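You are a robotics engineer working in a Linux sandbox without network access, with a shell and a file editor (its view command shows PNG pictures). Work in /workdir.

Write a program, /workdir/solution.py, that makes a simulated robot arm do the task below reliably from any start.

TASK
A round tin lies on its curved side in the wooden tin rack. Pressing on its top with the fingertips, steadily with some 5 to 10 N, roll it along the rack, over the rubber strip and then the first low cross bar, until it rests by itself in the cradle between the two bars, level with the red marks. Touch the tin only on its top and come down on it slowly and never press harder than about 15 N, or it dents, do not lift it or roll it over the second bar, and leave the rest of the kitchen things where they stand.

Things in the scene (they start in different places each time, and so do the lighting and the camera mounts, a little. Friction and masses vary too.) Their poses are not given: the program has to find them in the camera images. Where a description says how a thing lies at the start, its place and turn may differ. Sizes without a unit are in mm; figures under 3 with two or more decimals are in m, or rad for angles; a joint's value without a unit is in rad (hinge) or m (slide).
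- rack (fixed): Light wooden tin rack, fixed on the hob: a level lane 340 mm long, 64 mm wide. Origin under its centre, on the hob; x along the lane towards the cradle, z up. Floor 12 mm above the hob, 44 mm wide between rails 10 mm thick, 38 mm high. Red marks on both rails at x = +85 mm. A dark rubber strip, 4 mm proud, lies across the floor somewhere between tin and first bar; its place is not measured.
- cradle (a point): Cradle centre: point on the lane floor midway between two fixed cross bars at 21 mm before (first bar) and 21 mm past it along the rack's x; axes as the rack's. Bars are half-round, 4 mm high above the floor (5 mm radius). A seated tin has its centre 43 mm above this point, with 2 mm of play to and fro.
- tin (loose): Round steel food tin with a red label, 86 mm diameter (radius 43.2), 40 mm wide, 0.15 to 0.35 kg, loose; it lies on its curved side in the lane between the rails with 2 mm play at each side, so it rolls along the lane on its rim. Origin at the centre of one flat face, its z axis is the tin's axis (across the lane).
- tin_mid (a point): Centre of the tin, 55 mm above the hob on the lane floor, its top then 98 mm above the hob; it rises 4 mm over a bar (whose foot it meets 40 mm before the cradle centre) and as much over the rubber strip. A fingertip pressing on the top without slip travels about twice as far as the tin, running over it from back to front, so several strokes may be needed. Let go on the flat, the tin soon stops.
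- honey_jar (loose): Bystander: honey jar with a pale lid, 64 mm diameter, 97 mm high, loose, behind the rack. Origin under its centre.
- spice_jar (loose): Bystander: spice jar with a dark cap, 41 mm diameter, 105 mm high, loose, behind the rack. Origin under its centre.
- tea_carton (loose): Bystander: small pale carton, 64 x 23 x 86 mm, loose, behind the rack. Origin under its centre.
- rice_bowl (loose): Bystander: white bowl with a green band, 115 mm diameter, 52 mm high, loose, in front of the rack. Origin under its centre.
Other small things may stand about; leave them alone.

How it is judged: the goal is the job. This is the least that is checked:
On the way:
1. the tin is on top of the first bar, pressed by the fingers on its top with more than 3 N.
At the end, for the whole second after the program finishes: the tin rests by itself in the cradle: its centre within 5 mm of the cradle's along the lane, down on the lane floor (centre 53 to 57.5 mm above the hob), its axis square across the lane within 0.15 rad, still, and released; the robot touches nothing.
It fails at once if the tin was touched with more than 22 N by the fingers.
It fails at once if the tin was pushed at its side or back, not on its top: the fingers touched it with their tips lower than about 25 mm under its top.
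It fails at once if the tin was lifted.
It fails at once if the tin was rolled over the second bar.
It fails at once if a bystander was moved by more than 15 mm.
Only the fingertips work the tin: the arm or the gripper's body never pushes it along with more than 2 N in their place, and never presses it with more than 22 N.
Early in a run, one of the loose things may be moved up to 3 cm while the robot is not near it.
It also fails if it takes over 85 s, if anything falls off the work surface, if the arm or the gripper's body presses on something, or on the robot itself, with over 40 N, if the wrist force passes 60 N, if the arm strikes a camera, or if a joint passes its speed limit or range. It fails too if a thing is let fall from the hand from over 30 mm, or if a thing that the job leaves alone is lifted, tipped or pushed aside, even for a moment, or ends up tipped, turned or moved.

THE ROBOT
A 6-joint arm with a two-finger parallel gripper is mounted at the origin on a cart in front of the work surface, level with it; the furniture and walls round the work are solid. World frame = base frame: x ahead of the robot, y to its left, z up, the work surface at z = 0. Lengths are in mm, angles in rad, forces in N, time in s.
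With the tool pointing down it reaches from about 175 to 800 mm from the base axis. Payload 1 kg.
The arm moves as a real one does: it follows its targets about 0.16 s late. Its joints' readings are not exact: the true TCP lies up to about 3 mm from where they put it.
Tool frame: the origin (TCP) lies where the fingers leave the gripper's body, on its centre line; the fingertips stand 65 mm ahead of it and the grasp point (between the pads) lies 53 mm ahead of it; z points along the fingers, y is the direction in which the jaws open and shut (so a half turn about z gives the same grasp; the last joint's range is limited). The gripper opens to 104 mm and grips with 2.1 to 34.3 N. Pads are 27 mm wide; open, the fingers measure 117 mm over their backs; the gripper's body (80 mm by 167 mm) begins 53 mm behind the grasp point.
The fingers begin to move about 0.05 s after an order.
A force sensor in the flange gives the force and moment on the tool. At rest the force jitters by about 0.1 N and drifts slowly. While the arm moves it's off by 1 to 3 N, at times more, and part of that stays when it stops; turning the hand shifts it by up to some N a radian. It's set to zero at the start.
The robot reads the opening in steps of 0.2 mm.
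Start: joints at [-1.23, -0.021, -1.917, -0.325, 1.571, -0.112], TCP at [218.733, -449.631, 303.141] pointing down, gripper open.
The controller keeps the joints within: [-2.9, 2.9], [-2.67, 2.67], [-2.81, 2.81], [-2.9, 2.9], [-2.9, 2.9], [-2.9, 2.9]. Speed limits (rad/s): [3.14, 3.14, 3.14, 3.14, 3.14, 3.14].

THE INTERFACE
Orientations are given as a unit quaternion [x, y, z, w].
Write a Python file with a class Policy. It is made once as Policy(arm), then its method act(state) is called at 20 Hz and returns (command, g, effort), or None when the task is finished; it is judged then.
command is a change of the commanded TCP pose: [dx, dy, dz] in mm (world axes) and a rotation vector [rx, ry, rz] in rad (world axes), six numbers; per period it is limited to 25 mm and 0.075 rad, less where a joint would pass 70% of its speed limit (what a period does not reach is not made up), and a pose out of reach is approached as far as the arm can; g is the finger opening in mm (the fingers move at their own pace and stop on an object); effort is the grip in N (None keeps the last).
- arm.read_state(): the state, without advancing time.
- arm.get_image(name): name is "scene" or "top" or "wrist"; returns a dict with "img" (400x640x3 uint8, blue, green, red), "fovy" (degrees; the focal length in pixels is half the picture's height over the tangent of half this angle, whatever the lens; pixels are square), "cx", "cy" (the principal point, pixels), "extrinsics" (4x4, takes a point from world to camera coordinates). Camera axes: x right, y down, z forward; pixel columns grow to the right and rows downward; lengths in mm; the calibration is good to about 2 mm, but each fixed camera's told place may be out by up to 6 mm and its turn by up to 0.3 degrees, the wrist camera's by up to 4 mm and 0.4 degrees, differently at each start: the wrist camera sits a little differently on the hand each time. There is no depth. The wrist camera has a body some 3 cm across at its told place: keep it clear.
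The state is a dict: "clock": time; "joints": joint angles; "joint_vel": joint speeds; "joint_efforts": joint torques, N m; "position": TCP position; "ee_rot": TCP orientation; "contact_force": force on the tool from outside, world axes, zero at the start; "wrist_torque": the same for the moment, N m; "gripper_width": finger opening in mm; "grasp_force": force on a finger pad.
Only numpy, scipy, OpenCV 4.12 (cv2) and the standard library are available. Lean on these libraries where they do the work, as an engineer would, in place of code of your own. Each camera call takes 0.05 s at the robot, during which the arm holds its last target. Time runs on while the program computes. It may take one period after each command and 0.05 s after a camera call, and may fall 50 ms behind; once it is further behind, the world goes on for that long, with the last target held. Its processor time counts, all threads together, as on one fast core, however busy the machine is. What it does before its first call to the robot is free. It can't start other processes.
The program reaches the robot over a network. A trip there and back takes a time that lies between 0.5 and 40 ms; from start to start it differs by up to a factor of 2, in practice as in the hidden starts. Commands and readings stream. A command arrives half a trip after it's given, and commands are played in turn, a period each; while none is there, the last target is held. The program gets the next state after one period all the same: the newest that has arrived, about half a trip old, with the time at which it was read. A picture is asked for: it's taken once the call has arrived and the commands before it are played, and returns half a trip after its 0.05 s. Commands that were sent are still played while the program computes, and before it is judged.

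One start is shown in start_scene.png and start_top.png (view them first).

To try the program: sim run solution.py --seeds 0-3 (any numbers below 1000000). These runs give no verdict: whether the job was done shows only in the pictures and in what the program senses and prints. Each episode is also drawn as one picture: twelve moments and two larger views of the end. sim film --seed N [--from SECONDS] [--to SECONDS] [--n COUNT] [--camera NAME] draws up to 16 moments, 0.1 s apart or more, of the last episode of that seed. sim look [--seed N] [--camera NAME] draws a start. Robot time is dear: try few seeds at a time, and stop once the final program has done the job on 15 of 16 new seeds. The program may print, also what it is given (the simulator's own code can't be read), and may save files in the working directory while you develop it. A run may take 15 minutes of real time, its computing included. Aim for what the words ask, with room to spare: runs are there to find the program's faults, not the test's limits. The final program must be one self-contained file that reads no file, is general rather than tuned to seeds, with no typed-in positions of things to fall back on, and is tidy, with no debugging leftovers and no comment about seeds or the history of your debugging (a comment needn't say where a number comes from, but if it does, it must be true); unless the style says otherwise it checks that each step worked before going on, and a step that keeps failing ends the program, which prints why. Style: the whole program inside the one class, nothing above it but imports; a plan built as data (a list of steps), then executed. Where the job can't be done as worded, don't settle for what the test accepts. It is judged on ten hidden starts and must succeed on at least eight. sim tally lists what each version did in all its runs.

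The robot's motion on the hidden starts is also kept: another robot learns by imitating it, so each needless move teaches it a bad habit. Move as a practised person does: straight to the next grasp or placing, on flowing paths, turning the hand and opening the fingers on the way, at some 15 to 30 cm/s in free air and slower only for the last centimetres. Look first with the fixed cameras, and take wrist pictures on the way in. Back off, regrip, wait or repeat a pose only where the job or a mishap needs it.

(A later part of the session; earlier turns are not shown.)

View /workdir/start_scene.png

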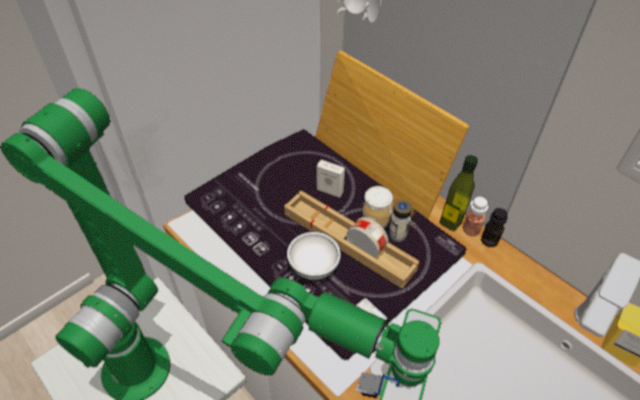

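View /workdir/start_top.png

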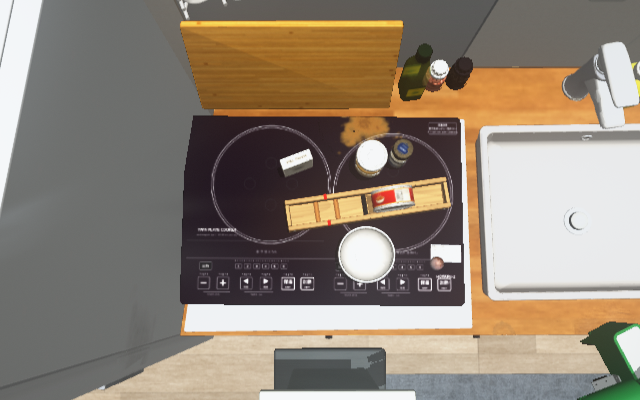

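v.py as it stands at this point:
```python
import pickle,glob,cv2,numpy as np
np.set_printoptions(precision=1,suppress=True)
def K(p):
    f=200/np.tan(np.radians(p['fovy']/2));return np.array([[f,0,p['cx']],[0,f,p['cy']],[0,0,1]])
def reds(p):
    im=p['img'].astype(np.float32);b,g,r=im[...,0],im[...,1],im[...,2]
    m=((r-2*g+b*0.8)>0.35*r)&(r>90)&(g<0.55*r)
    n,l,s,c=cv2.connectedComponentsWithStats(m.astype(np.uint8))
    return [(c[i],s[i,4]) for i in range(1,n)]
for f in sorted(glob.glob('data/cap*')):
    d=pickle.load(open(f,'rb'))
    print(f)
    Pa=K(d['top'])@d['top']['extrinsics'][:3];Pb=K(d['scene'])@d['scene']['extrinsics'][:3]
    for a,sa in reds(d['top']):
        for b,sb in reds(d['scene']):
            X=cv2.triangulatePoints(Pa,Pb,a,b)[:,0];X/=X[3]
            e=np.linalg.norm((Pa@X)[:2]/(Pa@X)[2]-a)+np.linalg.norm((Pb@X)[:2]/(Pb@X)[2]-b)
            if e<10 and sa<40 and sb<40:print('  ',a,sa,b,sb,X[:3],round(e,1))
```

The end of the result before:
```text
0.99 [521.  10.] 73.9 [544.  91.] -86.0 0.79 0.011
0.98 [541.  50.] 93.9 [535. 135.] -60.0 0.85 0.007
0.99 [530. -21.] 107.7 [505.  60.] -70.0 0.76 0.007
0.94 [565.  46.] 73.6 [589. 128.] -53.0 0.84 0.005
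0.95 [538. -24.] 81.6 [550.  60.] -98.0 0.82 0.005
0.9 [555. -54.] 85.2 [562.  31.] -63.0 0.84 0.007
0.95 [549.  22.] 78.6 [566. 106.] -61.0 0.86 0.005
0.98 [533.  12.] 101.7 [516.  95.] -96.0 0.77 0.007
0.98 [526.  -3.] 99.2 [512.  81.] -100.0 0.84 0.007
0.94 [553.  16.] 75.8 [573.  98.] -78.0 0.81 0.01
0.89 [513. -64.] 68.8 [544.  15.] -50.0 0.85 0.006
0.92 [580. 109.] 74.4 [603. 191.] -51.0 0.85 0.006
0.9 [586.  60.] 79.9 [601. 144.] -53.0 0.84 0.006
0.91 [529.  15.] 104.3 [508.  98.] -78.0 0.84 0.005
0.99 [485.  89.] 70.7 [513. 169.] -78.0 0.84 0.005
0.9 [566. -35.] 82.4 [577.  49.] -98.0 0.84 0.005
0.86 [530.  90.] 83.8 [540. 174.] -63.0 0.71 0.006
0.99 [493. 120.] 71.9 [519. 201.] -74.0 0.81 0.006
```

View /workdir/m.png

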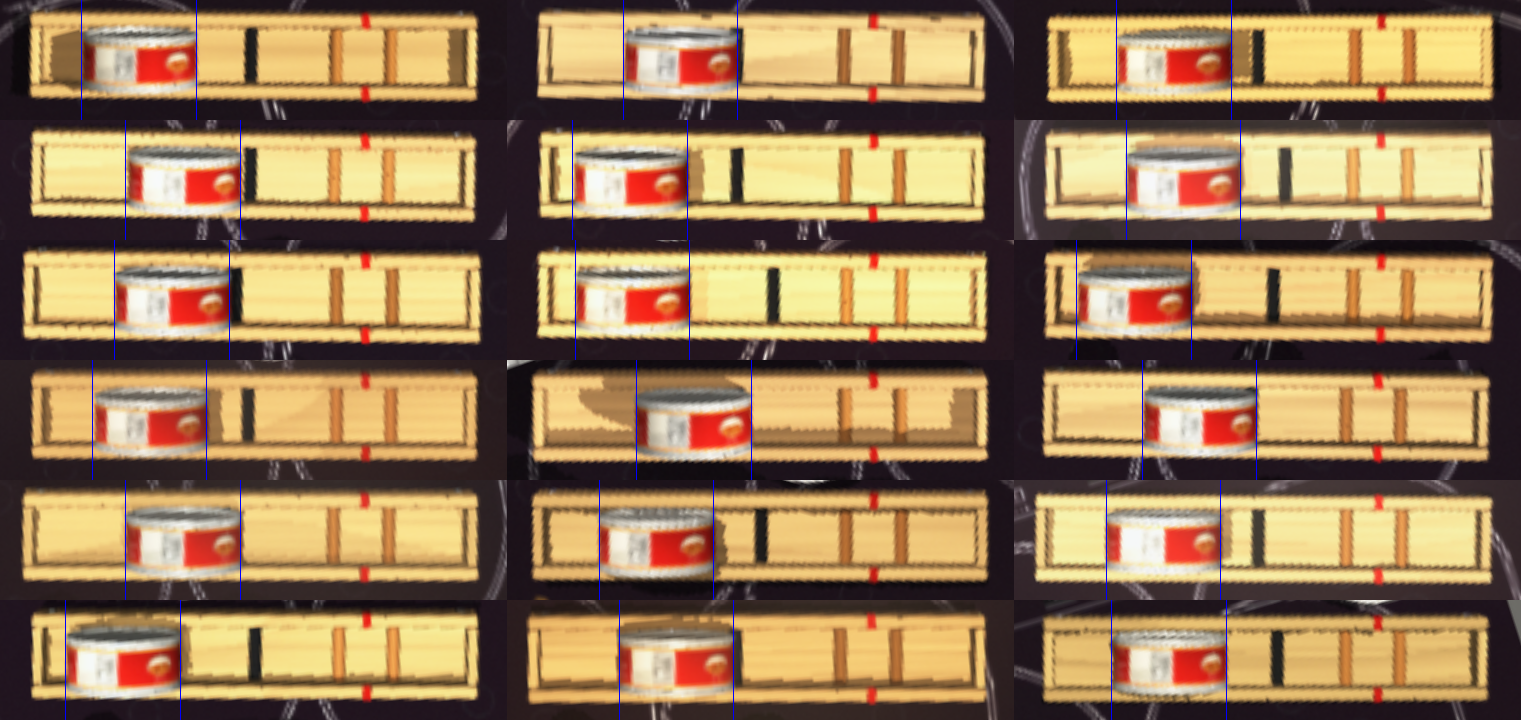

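```bash
cd /workdir; (sed -n '1,/^if __name__/p' vis.py | sed '$d'; cat <<'E'
import pickle,time,os
from scipy.spatial.transform import Rotation as Rot
class Policy:
    def __init__(s,arm):
        s.arm=arm;s.g=s.run();s.log=[];s.pics=[];s.tag='';s.open=104
    def act(s,st):
        s.st=st
        c=next(s.g,None)
        if c is None:
            pickle.dump(dict(log=s.log,pics=s.pics,F=s.F,tin=s.tin),open(f'/workdir/data/probe_{s.F[0,3]:.0f}_{s.F[1,3]:.0f}.pkl','wb'));return None
        s.log.append(dict(st,cmd=s.p.copy(),tag=s.tag))
        return c,s.open,5
    def to(s,p,R=None):
        R=s.R if R is None else R
        c=np.r_[p-s.p,(R*s.R.inv()).as_rotvec()];s.p=np.array(p);s.R=R;return c
    def pic(s,n):
        p=s.arm.get_image(n);s.pics.append((n,s.tag,p,s.arm.read_state()));return p
    def move(s,p,R,T):
        p0,R0=s.p,s.R;rv=(R*R0.inv()).as_rotvec();n=int(T*20)
        for i in range(1,n+1):
            u=i/n;u=u*u*(3-2*u)
            yield s.to(p0+(p-p0)*u,Rot.from_rotvec(rv*u)*R0)
    def wait(s,n):
        for i in range(n):yield s.to(s.p)
    def run(s):
        s.p=np.array(s.st['position']);s.R=Rot.from_quat(s.st['ee_rot'])
        p=s.pic('top');_,F,_=find_rack(p);x,_=find_tin(p,F);s.F=F;s.tin=x
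        ex,ey,ez=F[:3,:3].T
        R=Rot.from_matrix(np.c_[-ex,ey,-ez]);s.open=0
        W=lambda x,z:F[:3,3]+ex*x+ez*z
        s.tag='go'
        yield from s.move(W(x-10,98+65+70),R,3)
        yield from s.wait(8);s.pic('wrist');s.pic('top');s.pic('scene')
        yield from s.move(W(x-10,98+65+20),R,.8)
        yield from s.wait(10);s.pic('wrist')
        f0=np.array(s.st['contact_force'])
        s.tag='down'
        for i in range(200):
            if s.st['contact_force'][2]-f0[2]>2:break
            yield s.to(s.p-ez*.2)
        s.tag='hold'
        yield from s.wait(15);s.pic('wrist')
        s.tag='steps'
        for k in range(6):
            if s.st['contact_force'][2]-f0[2]>8:break
            yield s.to(s.p-ez*.3)
            yield from s.wait(12)
        s.tag='roll'
        for i in range(200):
            f=s.st['contact_force'][2]-f0[2]
            if f>16:break
            yield s.to(s.p+ex*.5+ez*np.clip((f-7)*.02,-.5,.5))
        s.tag='up';s.pic('wrist')
        yield from s.move(s.p+ez*20,R,1)
        yield from s.wait(10);s.pic('wrist');s.pic('top');s.pic('scene')
E
) > probe.py; sim run probe.py --seeds 2; ls data pics; python3 -c "import matplotlib"
```

```text
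seed 2: ran (28.12 s)
  peaks (forces smoothed over 0.04 s; joint_speed as a share of its limit): {'wrist_N': 9.53, 'joint_speed': 0.28}
seed 2 drawn, picture: /workdir/pics/film_7_2.png
1 run
data:
cap_1799218476.417_990.pkl
cap_1799218476.506_992.pkl
cap_1799218476.672_989.pkl
cap_1799218476.795_991.pkl
cap_1799218479.432_1021.pkl
cap_1799218479.611_1024.pkl
probe_521_10.pkl

pics:
film_7_2.png
look_1.png
look_10.png
look_11.png
look_12.png
look_13.png
look_14.png
look_15.png
look_16.png
look_17.png
look_18.png
look_19.png
look_2.png
look_3.png
look_4.png
look_5.png
look_6.png
look_7.png
look_8.png
look_9.png
Traceback (most recent call last):
  File "<string>", line 1, in <module>
    import matplotlib
ModuleNotFoundError: No module named 'matplotlib'
```

```bash
cd /workdir; cat > v.py <<'E'
import pickle,glob,cv2,numpy as np
np.set_printoptions(precision=2,suppress=True,linewidth=200)
d=pickle.load(open('data/probe_521_10.pkl','rb'));F=d['F'];R=F[:3,:3]
last=None
for i,l in enumerate(d['log']):
    if l['tag']=='go' and i%6: continue
    if l['tag']=='roll' and i%3: continue
    if l['tag'] in('down','up') and i%4: continue
    print(l['tag'],f"{l['clock']:.2f}",(l['cmd']-F[:3,3])@R,(l['position']-F[:3,3])@R,l['contact_force']@R,l['wrist_torque']@R*1000,round(l['gripper_width'],1))
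ims=[p['img'] for n,t,p,s in d['pics'][1:]]
ims+=[ims[0]*0]*(-len(ims)%3)
cv2.imwrite('m.png',np.vstack([np.hstack(ims[k:k+3]) for k in range(0,len(ims),3)]))
E
python3 v.py
```

View /workdir/m.png

View /workdir/pics/film_7_2.png

```text
go 0.00 [-523.23  163.4   300.37] [-523.58  163.54  300.43] [0. 0. 0.] [1.87 0.76 1.51] 103.7
go 0.37 [-507.48  157.38  297.89] [-522.78  163.05  302.1 ] [-0.74  0.14 -0.37] [ 5.43 -7.71 17.25] 53.8
go 0.67 [-472.06  143.83  292.3 ] [-501.61  153.99  299.31] [ 0.37  0.18 -0.3 ] [-3.92  9.2   9.32] 0.4
go 0.97 [-422.11  124.73  284.42] [-462.62  138.79  293.24] [-0.85  0.47  1.82] [  2.15 -11.46  17.13] 0.4
go 1.27 [-362.74  102.02  275.06] [-410.4   118.63  285.04] [-1.63  1.12 -0.33] [ 7.74 -7.91  1.43] 0.4
go 1.57 [-299.11   77.68  265.03] [-349.97   95.39  275.5 ] [-0.45  1.09  0.11] [-7.42 -0.22 14.45] 0.4
go 1.87 [-236.32   53.67  255.13] [-286.03   71.08  266.64] [-1.54 -0.39 -0.15] [ 15.79 -16.39  24.17] 0.4
go 2.17 [-179.52   31.95  246.17] [-222.22   48.4   255.17] [-1.01  0.61  0.12] [  9.9  -29.64  18.65] 0.4
go 2.47 [-133.84   14.47  238.97] [-168.2    28.11  246.66] [-1.55  0.35 -0.83] [ -5.42 -20.69  18.96] 0.4
go 2.77 [-104.41    3.22  234.33] [-125.75   12.31  240.06] [ 0.03  0.69 -1.2 ] [ -1.21 -26.36  30.19] 0.4
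go 3.07 [-96.  -0. 233.] [-101.2     2.54  236.36] [-1.34  0.68  0.01] [  5.77 -23.82  33.21] 0.4
go 3.37 [-96.  -0. 233.] [-97.8   -0.53 235.7 ] [-1.15 -0.1   0.39] [-3.95 -8.57 16.05] 0.4
go 3.91 [-96.   -0.  221.4] [-97.57  -1.34 235.45] [-0.95  0.2   0.95] [24.92 -5.91  6.56] 0.4
go 4.21 [-96.   -0.  194.6] [-97.46  -1.34 218.07] [-0.38  1.19  0.82] [ 8.4  -9.39  4.01] 0.4
go 4.51 [-96.  -0. 183.] [-97.45  -0.84 192.94] [-0.7   1.64  0.76] [13.67 -8.67 14.72] 0.4
go 4.81 [-96.  -0. 183.] [-97.46  -0.94 186.11] [-0.66 -0.21 -0.08] [  5.08 -18.09   1.7 ] 0.4
down 5.19 [-96.   -0.  182.4] [-97.45  -0.89 185.77] [-0.94 -0.4   0.22] [ 26.83 -13.94   6.14] 0.4
down 5.39 [-96.   -0.  181.6] [-97.46  -0.87 185.23] [-0.92  0.29  0.35] [ 14.08 -11.3   17.8 ] 0.4
down 5.59 [-96.   -0.  180.8] [-97.45  -0.85 184.43] [-0.79  0.68  0.45] [ 24.05 -25.9   28.65] 0.4
down 5.79 [-96.  -0. 180.] [-97.45  -0.85 183.64] [-0.95  0.34  0.61] [ 20.2  -16.73  24.74] 0.4
down 5.99 [-96.   -0.  179.2] [-97.46  -0.86 182.84] [-1.01  0.58  0.89] [ 10.73 -23.1   23.2 ] 0.4
down 6.19 [-96.   -0.  178.4] [-97.46  -0.85 182.04] [-0.82  0.56  0.77] [ 2.97 -5.75 10.54] 0.4
down 6.39 [-96.   -0.  177.6] [-97.46  -0.86 181.24] [-1.11 -0.05  0.12] [13.33 -6.95 24.77] 0.4
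down 6.59 [-96.   -0.  176.8] [-97.46  -0.85 180.44] [-1.24  0.42  0.28] [ -0.92 -10.81  22.4 ] 0.4
down 6.79 [-96.  -0. 176.] [-97.43  -0.85 179.64] [-0.87 -0.05  0.  ] [  7.63 -12.95  12.62] 0.4
down 6.99 [-96.   -0.  175.2] [-97.41  -0.85 178.84] [-1.14  0.23  0.56] [ 19.57 -15.8   16.48] 0.4
down 7.19 [-96.   -0.  174.4] [-97.41  -0.85 178.04] [-1.04  0.31  0.59] [ 14.46 -15.09  11.94] 0.4
down 7.39 [-96.   -0.  173.6] [-97.41  -0.85 177.24] [-0.81  0.98  0.37] [  8.51 -15.22  13.28] 0.4
down 7.59 [-96.   -0.  172.8] [-97.41  -0.85 176.44] [-0.96  0.81  0.64] [-9.66 -8.25 11.41] 0.4
down 7.79 [-96.  -0. 172.] [-97.41  -0.84 175.64] [-0.84  0.9   0.01] [ 15.09 -16.6   18.41] 0.4
down 7.99 [-96.   -0.  171.2] [-97.41  -0.85 174.84] [-1.19  0.74  0.17] [ 4.74 -9.23 17.12] 0.4
down 8.19 [-96.   -0.  170.4] [-97.41  -0.85 174.04] [-0.96  0.23  0.2 ] [-17.4  -20.38  11.3 ] 0.4
down 8.39 [-96.   -0.  169.6] [-97.41  -0.85 173.24] [-1.01  0.29  0.13] [  4.99 -21.13  41.76] 0.4
down 8.59 [-96.   -0.  168.8] [-97.41  -0.84 172.44] [-1.28  0.05 -0.28] [ 11.78 -21.44  27.63] 0.4
down 8.79 [-96.  -0. 168.] [-97.41  -0.85 171.64] [-1.48 -0.06  0.22] [ 18.04 -26.21  17.89] 0.4
down 8.99 [-96.   -0.  167.2] [-97.41  -0.85 170.84] [-1.13  0.1   0.27] [  5.95 -23.49  19.13] 0.4
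down 9.19 [-96.   -0.  166.4] [-97.41  -0.84 170.04] [-1.32 -0.09  0.01] [19.1  -3.6  28.95] 0.4
down 9.39 [-96.   -0.  165.6] [-97.41  -0.85 169.24] [-1.32  0.02  0.23] [14.89 -4.67 16.72] 0.4
down 9.59 [-96.   -0.  164.8] [-97.41  -0.85 168.44] [-1.7   0.52  0.34] [  6.06 -17.09  46.  ] 0.4
down 9.79 [-96.  -0. 164.] [-97.41  -0.84 167.64] [-1.35  0.46  0.66] [  3.69 -15.13   3.33] 0.4
down 9.99 [-96.   -0.  163.2] [-97.41  -0.85 166.84] [-1.3   0.47  0.24] [13.81 -1.06  7.76] 0.4
down 10.19 [-96.   -0.  162.4] [-97.41  -0.84 166.04] [-1.53  0.34 -0.11] [ -6.8  -11.65  22.68] 0.4
down 10.39 [-96.   -0.  161.6] [-97.41  -0.84 165.24] [-1.21  0.38  0.02] [ -1.43 -18.92  44.35] 0.4
down 10.59 [-96.   -0.  160.8] [-97.41  -0.91 164.55] [-1.55  0.39  0.39] [ 27.65 -10.1   23.38] 0.4
down 10.79 [-96.  -0. 160.] [-97.4   -1.11 164.09] [-1.36  0.51  1.43] [ 63.43 -20.35  29.55] 0.4
hold 10.89 [-96.   -0.  159.8] [-97.4   -1.22 163.87] [-1.57  0.56  2.21] [ 91.23 -33.31  13.96] 0.4
hold 10.94 [-96.   -0.  159.8] [-97.4   -1.27 163.75] [-1.66  0.62  2.26] [ 93.06 -24.88  31.01] 0.4
hold 10.99 [-96.   -0.  159.8] [-97.4   -1.32 163.63] [-1.7   0.19  2.66] [105.35  -8.    41.88] 0.4
hold 11.04 [-96.   -0.  159.8] [-97.4   -1.34 163.53] [-1.6   0.57  3.07] [ 76.31 -41.87   8.61] 0.4
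hold 11.09 [-96.   -0.  159.8] [-97.41  -1.35 163.45] [-1.63  0.6   3.28] [111.35 -32.89  13.28] 0.4
hold 11.14 [-96.   -0.  159.8] [-97.41  -1.34 163.39] [-1.58  0.48  3.34] [100.24 -10.85  24.17] 0.4
hold 11.19 [-96.   -0.  159.8] [-97.42  -1.33 163.33] [-1.67  0.45  3.79] [ 85.9  -32.8   33.96] 0.4
hold 11.24 [-96.   -0.  159.8] [-97.42  -1.31 163.28] [-1.67  0.59  4.05] [ 86.66 -33.16  22.96] 0.4
hold 11.29 [-96.   -0.  159.8] [-97.42  -1.29 163.24] [-1.46  0.6   4.35] [111.69 -20.32  27.9 ] 0.4
hold 11.34 [-96.   -0.  159.8] [-97.42  -1.3  163.23] [-1.59  0.64  4.28] [107.27 -32.06  36.42] 0.4
hold 11.39 [-96.   -0.  159.8] [-97.42  -1.29 163.22] [-1.73  0.74  4.63] [ 80.16 -23.61  35.06] 0.4
hold 11.44 [-96.   -0.  159.8] [-97.42  -1.28 163.2 ] [-1.86  0.62  4.74] [ 95.28 -32.78  22.36] 0.4
hold 11.49 [-96.   -0.  159.8] [-97.42  -1.28 163.19] [-1.69  0.8   4.9 ] [112.9  -21.18  33.24] 0.4
hold 11.54 [-96.   -0.  159.8] [-97.42  -1.28 163.18] [-1.69  0.61  5.26] [ 96.4  -24.83  41.3 ] 0.4
hold 11.59 [-96.   -0.  159.8] [-97.42  -1.28 163.18] [-1.62  0.63  5.25] [ 94.83 -31.02  33.8 ] 0.4
steps 11.64 [-96.   -0.  159.5] [-97.42  -1.28 163.17] [-1.35  0.79  5.36] [119.03 -44.33  22.66] 0.4
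steps 11.78 [-96.   -0.  159.5] [-97.42  -1.28 163.18] [-1.5   0.76  5.44] [110.64 -39.7   12.65] 0.4
steps 11.82 [-96.   -0.  159.5] [-97.42  -1.28 163.16] [-1.78  0.8   5.62] [117.48 -26.09  29.88] 0.4
steps 11.88 [-96.   -0.  159.5] [-97.42  -1.3  163.15] [-1.56  0.69  6.09] [158.02 -16.83  33.53] 0.4
steps 11.93 [-96.   -0.  159.5] [-97.42  -1.32 163.13] [-1.73  0.78  6.39] [131.39 -38.91  24.38] 0.4
steps 11.97 [-96.   -0.  159.5] [-97.41  -1.33 163.14] [-1.57  0.61  6.46] [151.25 -43.42  15.24] 0.4
steps 12.03 [-96.   -0.  159.5] [-97.41  -1.35 163.13] [-1.62  0.77  6.34] [145.07 -23.14  27.11] 0.4
steps 12.07 [-96.   -0.  159.5] [-97.41  -1.35 163.13] [-1.71  0.77  6.2 ] [154.3  -33.48  23.73] 0.4
steps 12.12 [-96.   -0.  159.5] [-97.41  -1.36 163.13] [-1.7   0.72  6.38] [160.28 -11.58  15.21] 0.4
steps 12.18 [-96.   -0.  159.5] [-97.41  -1.36 163.13] [-1.48  0.78  6.33] [155.44 -14.7   27.76] 0.4
steps 12.22 [-96.   -0.  159.5] [-97.4   -1.36 163.13] [-1.69  0.72  6.15] [148.36 -35.41  32.96] 0.4
steps 12.28 [-96.   -0.  159.5] [-97.4   -1.37 163.13] [-1.74  0.85  6.37] [153.1  -16.3   31.58] 0.4
steps 12.32 [-96.   -0.  159.5] [-97.41  -1.37 163.13] [-1.68  0.82  6.28] [168.79 -29.5   33.56] 0.4
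steps 12.38 [-96.   -0.  159.2] [-97.41  -1.37 163.14] [-1.52  0.75  6.26] [122.88 -33.74   6.14] 0.4
steps 12.43 [-96.   -0.  159.2] [-97.4   -1.37 163.14] [-1.42  0.75  6.17] [141.13 -39.33  45.73] 0.4
steps 12.47 [-96.   -0.  159.2] [-97.4   -1.37 163.13] [-1.72  0.9   6.35] [148.98 -36.08  37.75] 0.4
steps 12.53 [-96.   -0.  159.2] [-97.39  -1.42 163.13] [-1.81  0.58  6.57] [153.5  -33.91  36.48] 0.4
steps 12.57 [-96.   -0.  159.2] [-97.37  -1.47 163.12] [-1.59  0.74  6.66] [168.27 -25.45  11.14] 0.4
steps 12.62 [-96.   -0.  159.2] [-97.36  -1.49 163.12] [-1.75  0.94  6.82] [166.9  -38.34  36.8 ] 0.4
steps 12.68 [-96.   -0.  159.2] [-97.35  -1.51 163.12] [-1.76  0.96  6.85] [168.17 -22.56  39.76] 0.4
steps 12.72 [-96.   -0.  159.2] [-97.34  -1.52 163.12] [-1.81  0.74  6.9 ] [179.2  -33.26  33.87] 0.4
steps 12.78 [-96.   -0.  159.2] [-97.34  -1.52 163.12] [-1.63  0.94  6.79] [169.33 -48.6   23.92] 0.4
steps 12.82 [-96.   -0.  159.2] [-97.34  -1.53 163.12] [-1.85  0.99  7.06] [161.43 -40.05  36.87] 0.4
steps 12.88 [-96.   -0.  159.2] [-97.33  -1.53 163.12] [-1.87  0.99  6.85] [162.73 -39.48   6.73] 0.4
steps 12.93 [-96.   -0.  159.2] [-97.33  -1.53 163.12] [-1.79  1.01  6.95] [167.03 -25.39  22.68] 0.4
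steps 12.97 [-96.   -0.  159.2] [-97.33  -1.53 163.12] [-1.84  1.2   7.  ] [183.99 -28.34  33.87] 0.4
steps 13.03 [-96.   -0.  158.9] [-97.33  -1.53 163.12] [-1.82  0.96  7.12] [171.05 -24.67  21.8 ] 0.4
steps 13.07 [-96.   -0.  158.9] [-97.34  -1.53 163.12] [-1.97  0.85  7.14] [162.05 -40.59  33.52] 0.4
steps 13.12 [-96.   -0.  158.9] [-97.33  -1.54 163.12] [-1.65  1.06  7.06] [181.03 -19.01  30.68] 0.4
steps 13.18 [-96.   -0.  158.9] [-97.3   -1.59 163.11] [-1.94  1.12  7.3 ] [187.9  -21.47  20.01] 0.4
steps 13.22 [-96.   -0.  158.9] [-97.26  -1.63 163.11] [-1.83  1.31  7.34] [188.73 -40.24  25.52] 0.4
steps 13.28 [-96.   -0.  158.9] [-97.24  -1.66 163.1 ] [-1.6   1.31  7.69] [185.94 -26.87  28.68] 0.4
steps 13.32 [-96.   -0.  158.9] [-97.22  -1.68 163.11] [-1.9   1.27  7.54] [201.35 -30.87  29.03] 0.4
steps 13.38 [-96.   -0.  158.9] [-97.21  -1.69 163.11] [-1.76  1.19  7.44] [188.92 -32.45  60.03] 0.4
steps 13.43 [-96.   -0.  158.9] [-97.2   -1.69 163.11] [-1.96  1.31  7.59] [198.37 -14.91  26.86] 0.4
steps 13.47 [-96.   -0.  158.9] [-97.2   -1.7  163.11] [-1.86  1.18  7.41] [208.27 -41.18  40.81] 0.4
steps 13.53 [-96.   -0.  158.9] [-97.2   -1.7  163.11] [-1.93  1.28  7.63] [210.24 -28.48  19.58] 0.4
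steps 13.57 [-96.   -0.  158.9] [-97.2   -1.7  163.11] [-1.95  1.36  7.52] [193.48 -36.38  29.44] 0.4
steps 13.62 [-96.   -0.  158.9] [-97.2   -1.7  163.11] [-1.88  1.35  7.62] [184.57 -40.14  14.07] 0.4
steps 13.68 [-96.   -0.  158.6] [-97.2   -1.7  163.11] [-1.91  1.31  7.7 ] [200.67 -14.1   30.07] 0.4
steps 13.72 [-96.   -0.  158.6] [-97.2   -1.7  163.11] [-1.92  1.33  7.45] [216.66 -38.8   29.45] 0.4
steps 13.78 [-96.   -0.  158.6] [-97.19  -1.71 163.11] [-1.65  1.26  7.76] [190.5  -32.7   31.95] 0.4
steps 13.82 [-96.   -0.  158.6] [-97.15  -1.76 163.1 ] [-2.22  1.17  7.74] [200.84 -23.25  20.17] 0.4
steps 13.88 [-96.   -0.  158.6] [-97.08  -1.8  163.1 ] [-1.85  1.34  7.83] [215.56 -32.16  47.57] 0.4
steps 13.93 [-96.   -0.  158.6] [-97.03  -1.83 163.09] [-1.58  1.04  7.92] [206.59 -35.71  13.75] 0.4
steps 13.97 [-96.   -0.  158.6] [-96.99  -1.85 163.09] [-1.76  1.23  7.76] [209.74 -35.41  47.66] 0.4
steps 14.03 [-96.   -0.  158.6] [-96.99  -1.86 163.09] [-1.65  1.4   7.83] [230.55 -36.72  29.15] 0.4
steps 14.07 [-96.   -0.  158.6] [-96.98  -1.86 163.09] [-1.75  1.3   8.  ] [230.13 -43.44  40.43] 0.4
steps 14.12 [-96.   -0.  158.6] [-96.99  -1.86 163.09] [-1.89  1.33  7.64] [195.25 -30.46  36.92] 0.4
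steps 14.18 [-96.   -0.  158.6] [-96.99  -1.86 163.09] [-1.65  1.4   7.94] [203.8  -21.93  29.7 ] 0.4
steps 14.22 [-96.   -0.  158.6] [-96.98  -1.86 163.09] [-1.77  1.26  7.97] [225.71 -35.32  45.96] 0.4
steps 14.28 [-96.   -0.  158.6] [-96.98  -1.87 163.09] [-1.75  1.31  7.8 ] [226.1  -37.9   20.96] 0.4
steps 14.32 [-96.   -0.  158.3] [-96.98  -1.87 163.09] [-1.56  1.38  7.77] [221.9  -53.16  26.87] 0.4
steps 14.38 [-96.   -0.  158.3] [-96.98  -1.87 163.09] [-1.77  1.34  7.96] [219.43 -24.69  31.44] 0.4
steps 14.43 [-96.   -0.  158.3] [-96.98  -1.87 163.09] [-1.7   1.25  7.87] [229.4  -35.81  27.82] 0.4
steps 14.47 [-96.   -0.  158.3] [-97.38  -2.04 163.26] [-1.66  1.09  8.58] [158.51 -29.59   8.94] 0.4
steps 14.53 [-96.   -0.  158.3] [-97.86  -2.12 163.28] [-1.66  1.37  8.29] [148.72  22.61   9.17] 0.4
steps 14.57 [-96.   -0.  158.3] [-98.51  -2.21 163.27] [-1.07  1.6   8.98] [159.11  17.27   7.36] 0.4
steps 14.62 [-96.   -0.  158.3] [-99.37  -2.31 163.26] [-0.69  1.27  9.  ] [168.33 -15.97  22.01] 0.4
steps 14.68 [-96.   -0.  158.3] [-99.48  -2.34 163.27] [-0.75  0.97  8.46] [155.47  -8.54  29.  ] 0.4
steps 14.72 [-96.   -0.  158.3] [-99.53  -2.34 163.26] [-1.17  0.95  8.69] [181.53  11.94  26.92] 0.4
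steps 14.78 [-96.   -0.  158.3] [-99.55  -2.34 163.26] [-1.18  1.1   8.61] [146.69  26.52  17.55] 0.4
steps 14.82 [-96.   -0.  158.3] [-99.55  -2.34 163.26] [-1.2   1.14  8.41] [169.93  32.38  47.43] 0.4
steps 14.88 [-96.   -0.  158.3] [-99.55  -2.34 163.26] [-1.05  1.11  8.35] [151.49  43.3   19.8 ] 0.4
steps 14.93 [-96.   -0.  158.3] [-99.55  -2.35 163.27] [-1.12  1.14  8.29] [135.64  15.71   6.48] 0.4
roll 15.03 [-95.     0.   158.35] [-99.55  -2.35 163.27] [-1.03  1.19  8.3 ] [179.32  29.42  -2.87] 0.4
roll 15.18 [-93.5    0.   158.43] [-99.52  -2.35 163.26] [-1.16  1.49  8.49] [159.8   45.7    9.62] 0.4
roll 15.32 [-92.     0.   158.54] [-98.55  -2.27 163.26] [-0.96  1.37  9.48] [164.11  44.77  21.29] 0.4
roll 15.47 [-90.5   0.  158.7] [-97.15  -2.15 163.27] [-1.53  1.44 10.4 ] [168.97  55.43   4.98] 0.4
roll 15.62 [-89.     0.   158.86] [-95.66  -2.12 163.33] [-1.41  1.48  9.75] [150.7   74.74   7.  ] 0.4
roll 15.78 [-87.5    0.   158.99] [-94.13  -2.08 163.42] [-1.39  1.37  9.11] [137.2   55.64  16.63] 0.4
roll 15.93 [-86.     0.   159.12] [-92.6   -2.05 163.52] [-0.93  1.55  9.61] [136.06  37.47   6.06] 0.4
roll 16.07 [-84.5    0.   159.27] [-91.08  -2.02 163.59] [-1.31  1.8   9.54] [173.24  42.55  30.57] 0.4
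roll 16.23 [-83.     0.   159.39] [-89.54  -1.99 163.67] [-1.79  1.06  9.3 ] [127.18  27.64   7.33] 0.4
roll 16.38 [-81.5    0.   159.49] [-88.02  -1.95 163.73] [-1.58  0.82  8.41] [141.49  18.1   19.6 ] 0.4
roll 16.52 [-80.     0.   159.56] [-86.5   -1.92 163.78] [-1.72  0.63  8.43] [126.33  18.56  17.27] 0.4
roll 16.68 [-78.5    0.   159.64] [-84.98  -1.9  163.83] [-1.54  1.33  8.39] [147.58  10.12  13.26] 0.4
roll 16.82 [-77.     0.   159.59] [-83.09  -1.38 163.08] [-1.99  1.46  7.1 ] [145.55  -0.68  31.41] 0.4
roll 16.98 [-75.5   0.  159.6] [-81.08  -1.27 163.08] [-1.73  0.52  6.9 ] [102.85  -7.17  32.75] 0.4
roll 17.12 [-74.     0.   159.57] [-79.25  -1.23 163.07] [-1.3   0.92  6.3 ] [72.28 13.86 21.61] 0.4
roll 17.27 [-72.5    0.   159.53] [-77.68  -1.24 163.06] [-1.32  0.73  6.72] [81.91 25.04 21.59] 0.4
roll 17.43 [-71.     0.   159.51] [-76.19  -1.25 163.05] [-1.33  1.02  6.49] [77.4  23.32 31.62] 0.4
roll 17.57 [-69.5    0.   159.47] [-74.69  -1.26 163.04] [-1.21  0.59  6.66] [96.33 26.6  11.1 ] 0.4
roll 17.73 [-68.     0.   159.46] [-73.18  -1.28 163.03] [-1.62  0.88  6.92] [118.93  23.35  17.4 ] 0.4
roll 17.88 [-66.5    0.   159.45] [-71.56  -1.27 163.02] [-1.35  1.02  7.11] [82.97 34.93 24.23] 0.4
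roll 18.02 [-65.     0.   159.46] [-69.79  -1.24 163.01] [-1.79  0.5   7.39] [84.84 28.17 25.41] 0.4
roll 18.18 [-63.5    0.   159.47] [-67.9   -1.19 163.01] [-1.22 -0.16  7.37] [61.72 29.26 24.7 ] 0.4
roll 18.32 [-62.    0.  159.5] [-66.36  -1.18 162.99] [-0.69  0.32  7.6 ] [59.09 37.26 16.91] 0.4
roll 18.48 [-60.5    0.   159.51] [-64.86  -1.17 162.99] [-0.74  0.63  6.9 ] [19.5  39.4  23.55] 0.4
roll 18.62 [-59.     0.   159.46] [-63.36  -1.16 162.98] [-1.06  0.43  6.69] [15.63 19.25 -3.12] 0.4
roll 18.77 [-57.5    0.   159.44] [-61.86  -1.17 162.96] [-0.41  0.47  6.5 ] [ 8.33 20.97 24.76] 0.4
roll 18.93 [-56.    0.  159.4] [-60.36  -1.18 162.95] [-0.65  0.37  6.42] [11.52 34.49  4.51] 0.4
roll 19.07 [-54.5    0.   159.35] [-58.85  -1.19 162.93] [-1.22  0.72  6.21] [ 3.54 36.61  3.69] 0.4
roll 19.23 [-53.     0.   159.32] [-57.34  -1.2  162.91] [-0.84  0.43  6.87] [ 1.2  44.29 18.9 ] 0.4
roll 19.38 [-51.5    0.   159.29] [-55.83  -1.21 162.88] [-0.63  0.19  6.27] [-11.62  36.9   16.74] 0.4
roll 19.52 [-50.     0.   159.24] [-54.32  -1.21 162.84] [-0.95  0.1   6.42] [-10.9   12.24  28.92] 0.4
roll 19.68 [-48.5    0.   159.19] [-52.81  -1.2  162.78] [-1.15  0.52  6.42] [-11.44  22.27  24.08] 0.4
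roll 19.82 [-47.     0.   159.15] [-51.3   -1.2  162.73] [-0.95  0.02  6.55] [-21.58   0.81   9.91] 0.4
roll 19.98 [-45.5    0.   159.09] [-49.78  -1.19 162.66] [-0.85 -0.14  6.09] [-38.72   7.71  21.35] 0.4
roll 20.12 [-44.     0.   159.02] [-48.27  -1.18 162.59] [-1.13  0.07  5.7 ] [-67.67   3.01  27.88] 0.4
roll 20.27 [-42.5    0.   158.92] [-46.76  -1.17 162.49] [-0.83  0.09  5.66] [-85.47   6.06  37.96] 0.4
roll 20.43 [-41.     0.   158.84] [-45.23  -1.17 162.4 ] [-1.13  0.04  5.98] [-95.14  -5.81  26.64] 0.4
roll 20.57 [-39.5    0.   158.75] [-43.72  -1.17 162.31] [-1.05 -0.17  5.37] [-92.4   -8.09  34.36] 0.4
roll 20.73 [-38.     0.   158.65] [-42.25  -1.16 162.17] [-0.76 -0.63  5.48] [-123.48    2.06   34.36] 0.4
roll 20.88 [-36.5    0.   158.56] [-40.74  -1.15 162.05] [-1.15 -0.46  5.57] [-158.9   -24.47   43.62] 0.4
roll 21.02 [-35.     0.   158.48] [-39.24  -1.14 161.92] [ 0.12 -0.5   5.76] [-158.47  -19.27   18.22] 0.4
roll 21.18 [-33.5    0.   158.38] [-37.73  -1.11 161.78] [-0.48 -0.16  5.54] [-181.74  -43.33   14.42] 0.4
roll 21.32 [-32.     0.   158.27] [-36.21  -1.09 161.63] [-0.26 -0.59  5.28] [-206.45  -50.21   31.25] 0.4
roll 21.48 [-30.5    0.   158.15] [-34.7   -1.05 161.47] [-0.62 -0.81  5.21] [-202.07  -31.76   33.11] 0.4
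roll 21.62 [-29.     0.   158.02] [-32.97  -0.99 161.28] [-0.68 -0.74  5.04] [-209.57  -62.95   24.08] 0.4
roll 21.77 [-27.5    0.   157.91] [-31.2   -0.92 161.06] [-0.9  -0.88  5.25] [-227.14  -57.98   32.04] 0.4
roll 21.93 [-26.     0.   157.79] [-29.71  -0.91 160.85] [-1.01 -1.47  5.13] [-237.63  -76.65   31.78] 0.4
roll 22.07 [-24.5    0.   157.66] [-28.19  -0.87 160.63] [-1.2  -1.98  4.72] [-238.16  -64.58   35.81] 0.4
roll 22.23 [-23.     0.   157.54] [-26.7   -0.76 160.35] [-0.38 -1.34  4.84] [-224.97  -83.91   22.84] 0.4
roll 22.38 [-21.5    0.   157.41] [-25.23  -0.71 160.13] [-0.88 -1.52  4.7 ] [-218.73  -95.9    37.63] 0.4
roll 22.52 [-20.     0.   157.23] [-23.75  -0.65 159.92] [-1.2  -0.97  3.96] [-204.83 -113.61   57.47] 0.4
roll 22.68 [-18.5    0.   157.03] [-22.28  -0.61 159.69] [-1.36 -1.01  3.61] [-226.8   -85.22   45.97] 0.4
roll 22.82 [-17.     0.   156.84] [-20.79  -0.56 159.45] [-0.68 -1.03  3.77] [-203.59  -87.14   40.13] 0.4
roll 22.98 [-15.5   -0.   156.63] [-19.29  -0.54 159.23] [-0.75 -0.64  3.7 ] [-188.09  -97.22   37.48] 0.4
roll 23.12 [-14.    -0.   156.43] [-17.82  -0.53 159.  ] [-1.07 -0.19  3.93] [-175.82  -80.13   48.37] 0.4
roll 23.27 [-12.5   -0.   156.19] [-16.35  -0.49 158.73] [-0.77 -0.25  2.94] [-175.06  -96.38   28.26] 0.4
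roll 23.43 [-11.    -0.   155.92] [-14.87  -0.44 158.42] [-1.05 -0.02  2.65] [-126.67  -95.14   35.23] 0.4
roll 23.57 [ -9.5   -0.   155.64] [-13.39  -0.41 158.12] [-1.06 -0.14  2.33] [-109.2   -49.36   30.11] 0.4
roll 23.73 [ -8.    -0.   155.31] [-11.9   -0.4  157.84] [-1.4   0.21  1.55] [-80.49 -71.71  50.6 ] 0.4
roll 23.88 [ -6.5   -0.   154.99] [-10.4   -0.43 157.57] [-1.54  0.03  1.79] [-21.23 -38.77  18.67] 0.4
roll 24.02 [ -5.    -0.   154.64] [ -8.84  -0.51 157.4 ] [-0.84  0.83  1.35] [ 36.47 -42.49  25.27] 0.4
roll 24.18 [ -3.5  -0.  154.3] [ -7.3   -0.61 157.24] [-0.6   0.    1.41] [ 48.64 -60.07  17.8 ] 0.4
roll 24.32 [ -2.    -0.   153.95] [ -5.81  -0.66 156.96] [-1.09  0.44  1.1 ] [ 52.48 -21.77  24.32] 0.4
roll 24.48 [ -0.5   -0.   153.58] [ -4.32  -0.69 156.64] [-1.43  0.22  1.07] [ 68.52 -27.95  25.18] 0.4
roll 24.62 [  1.   -0.  153.2] [ -2.81  -0.72 156.3 ] [-1.43  0.1   0.96] [ 73.41 -43.9   23.15] 0.4
roll 24.77 [  2.5   -0.   152.81] [ -1.32  -0.75 155.96] [-1.34  0.54  0.57] [ 46.24 -27.02  38.07] 0.4
roll 24.93 [  4.    -0.   152.42] [  0.16  -0.79 155.61] [-1.48  0.2   0.46] [ 17.63 -17.28  20.72] 0.4
up 25.16 [  4.    -0.   153.64] [  2.    -0.84 155.14] [-1.27  0.07 -0.16] [  0.85 -28.46  18.2 ] 0.4
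up 25.36 [  4.    -0.   158.06] [  2.27  -0.87 155.3 ] [-1.5   0.56 -0.79] [ -3.22 -22.66  16.09] 0.4
up 25.56 [  4.    -0.   163.92] [  2.43  -0.84 159.36] [-1.58  0.21  0.55] [  4.74 -15.11  28.56] 0.4
up 25.76 [  4.   -0.  169.3] [  2.52  -0.89 165.53] [-1.27 -0.45 -0.08] [17.01  1.94 33.72] 0.4
up 25.96 [  4.    -0.   172.28] [  2.54  -0.89 171.11] [-1.29 -0.06  0.29] [ -6.25 -17.41  23.86] 0.4
up 26.16 [  4.    -0.   172.42] [  2.55  -0.89 174.43] [-1.56  0.09 -0.34] [  0.23 -43.5   17.36] 0.4
up 26.36 [  4.    -0.   172.42] [  2.54  -0.82 175.02] [-1.48  0.17 -0.37] [  2.39 -20.64  39.15] 0.4
```

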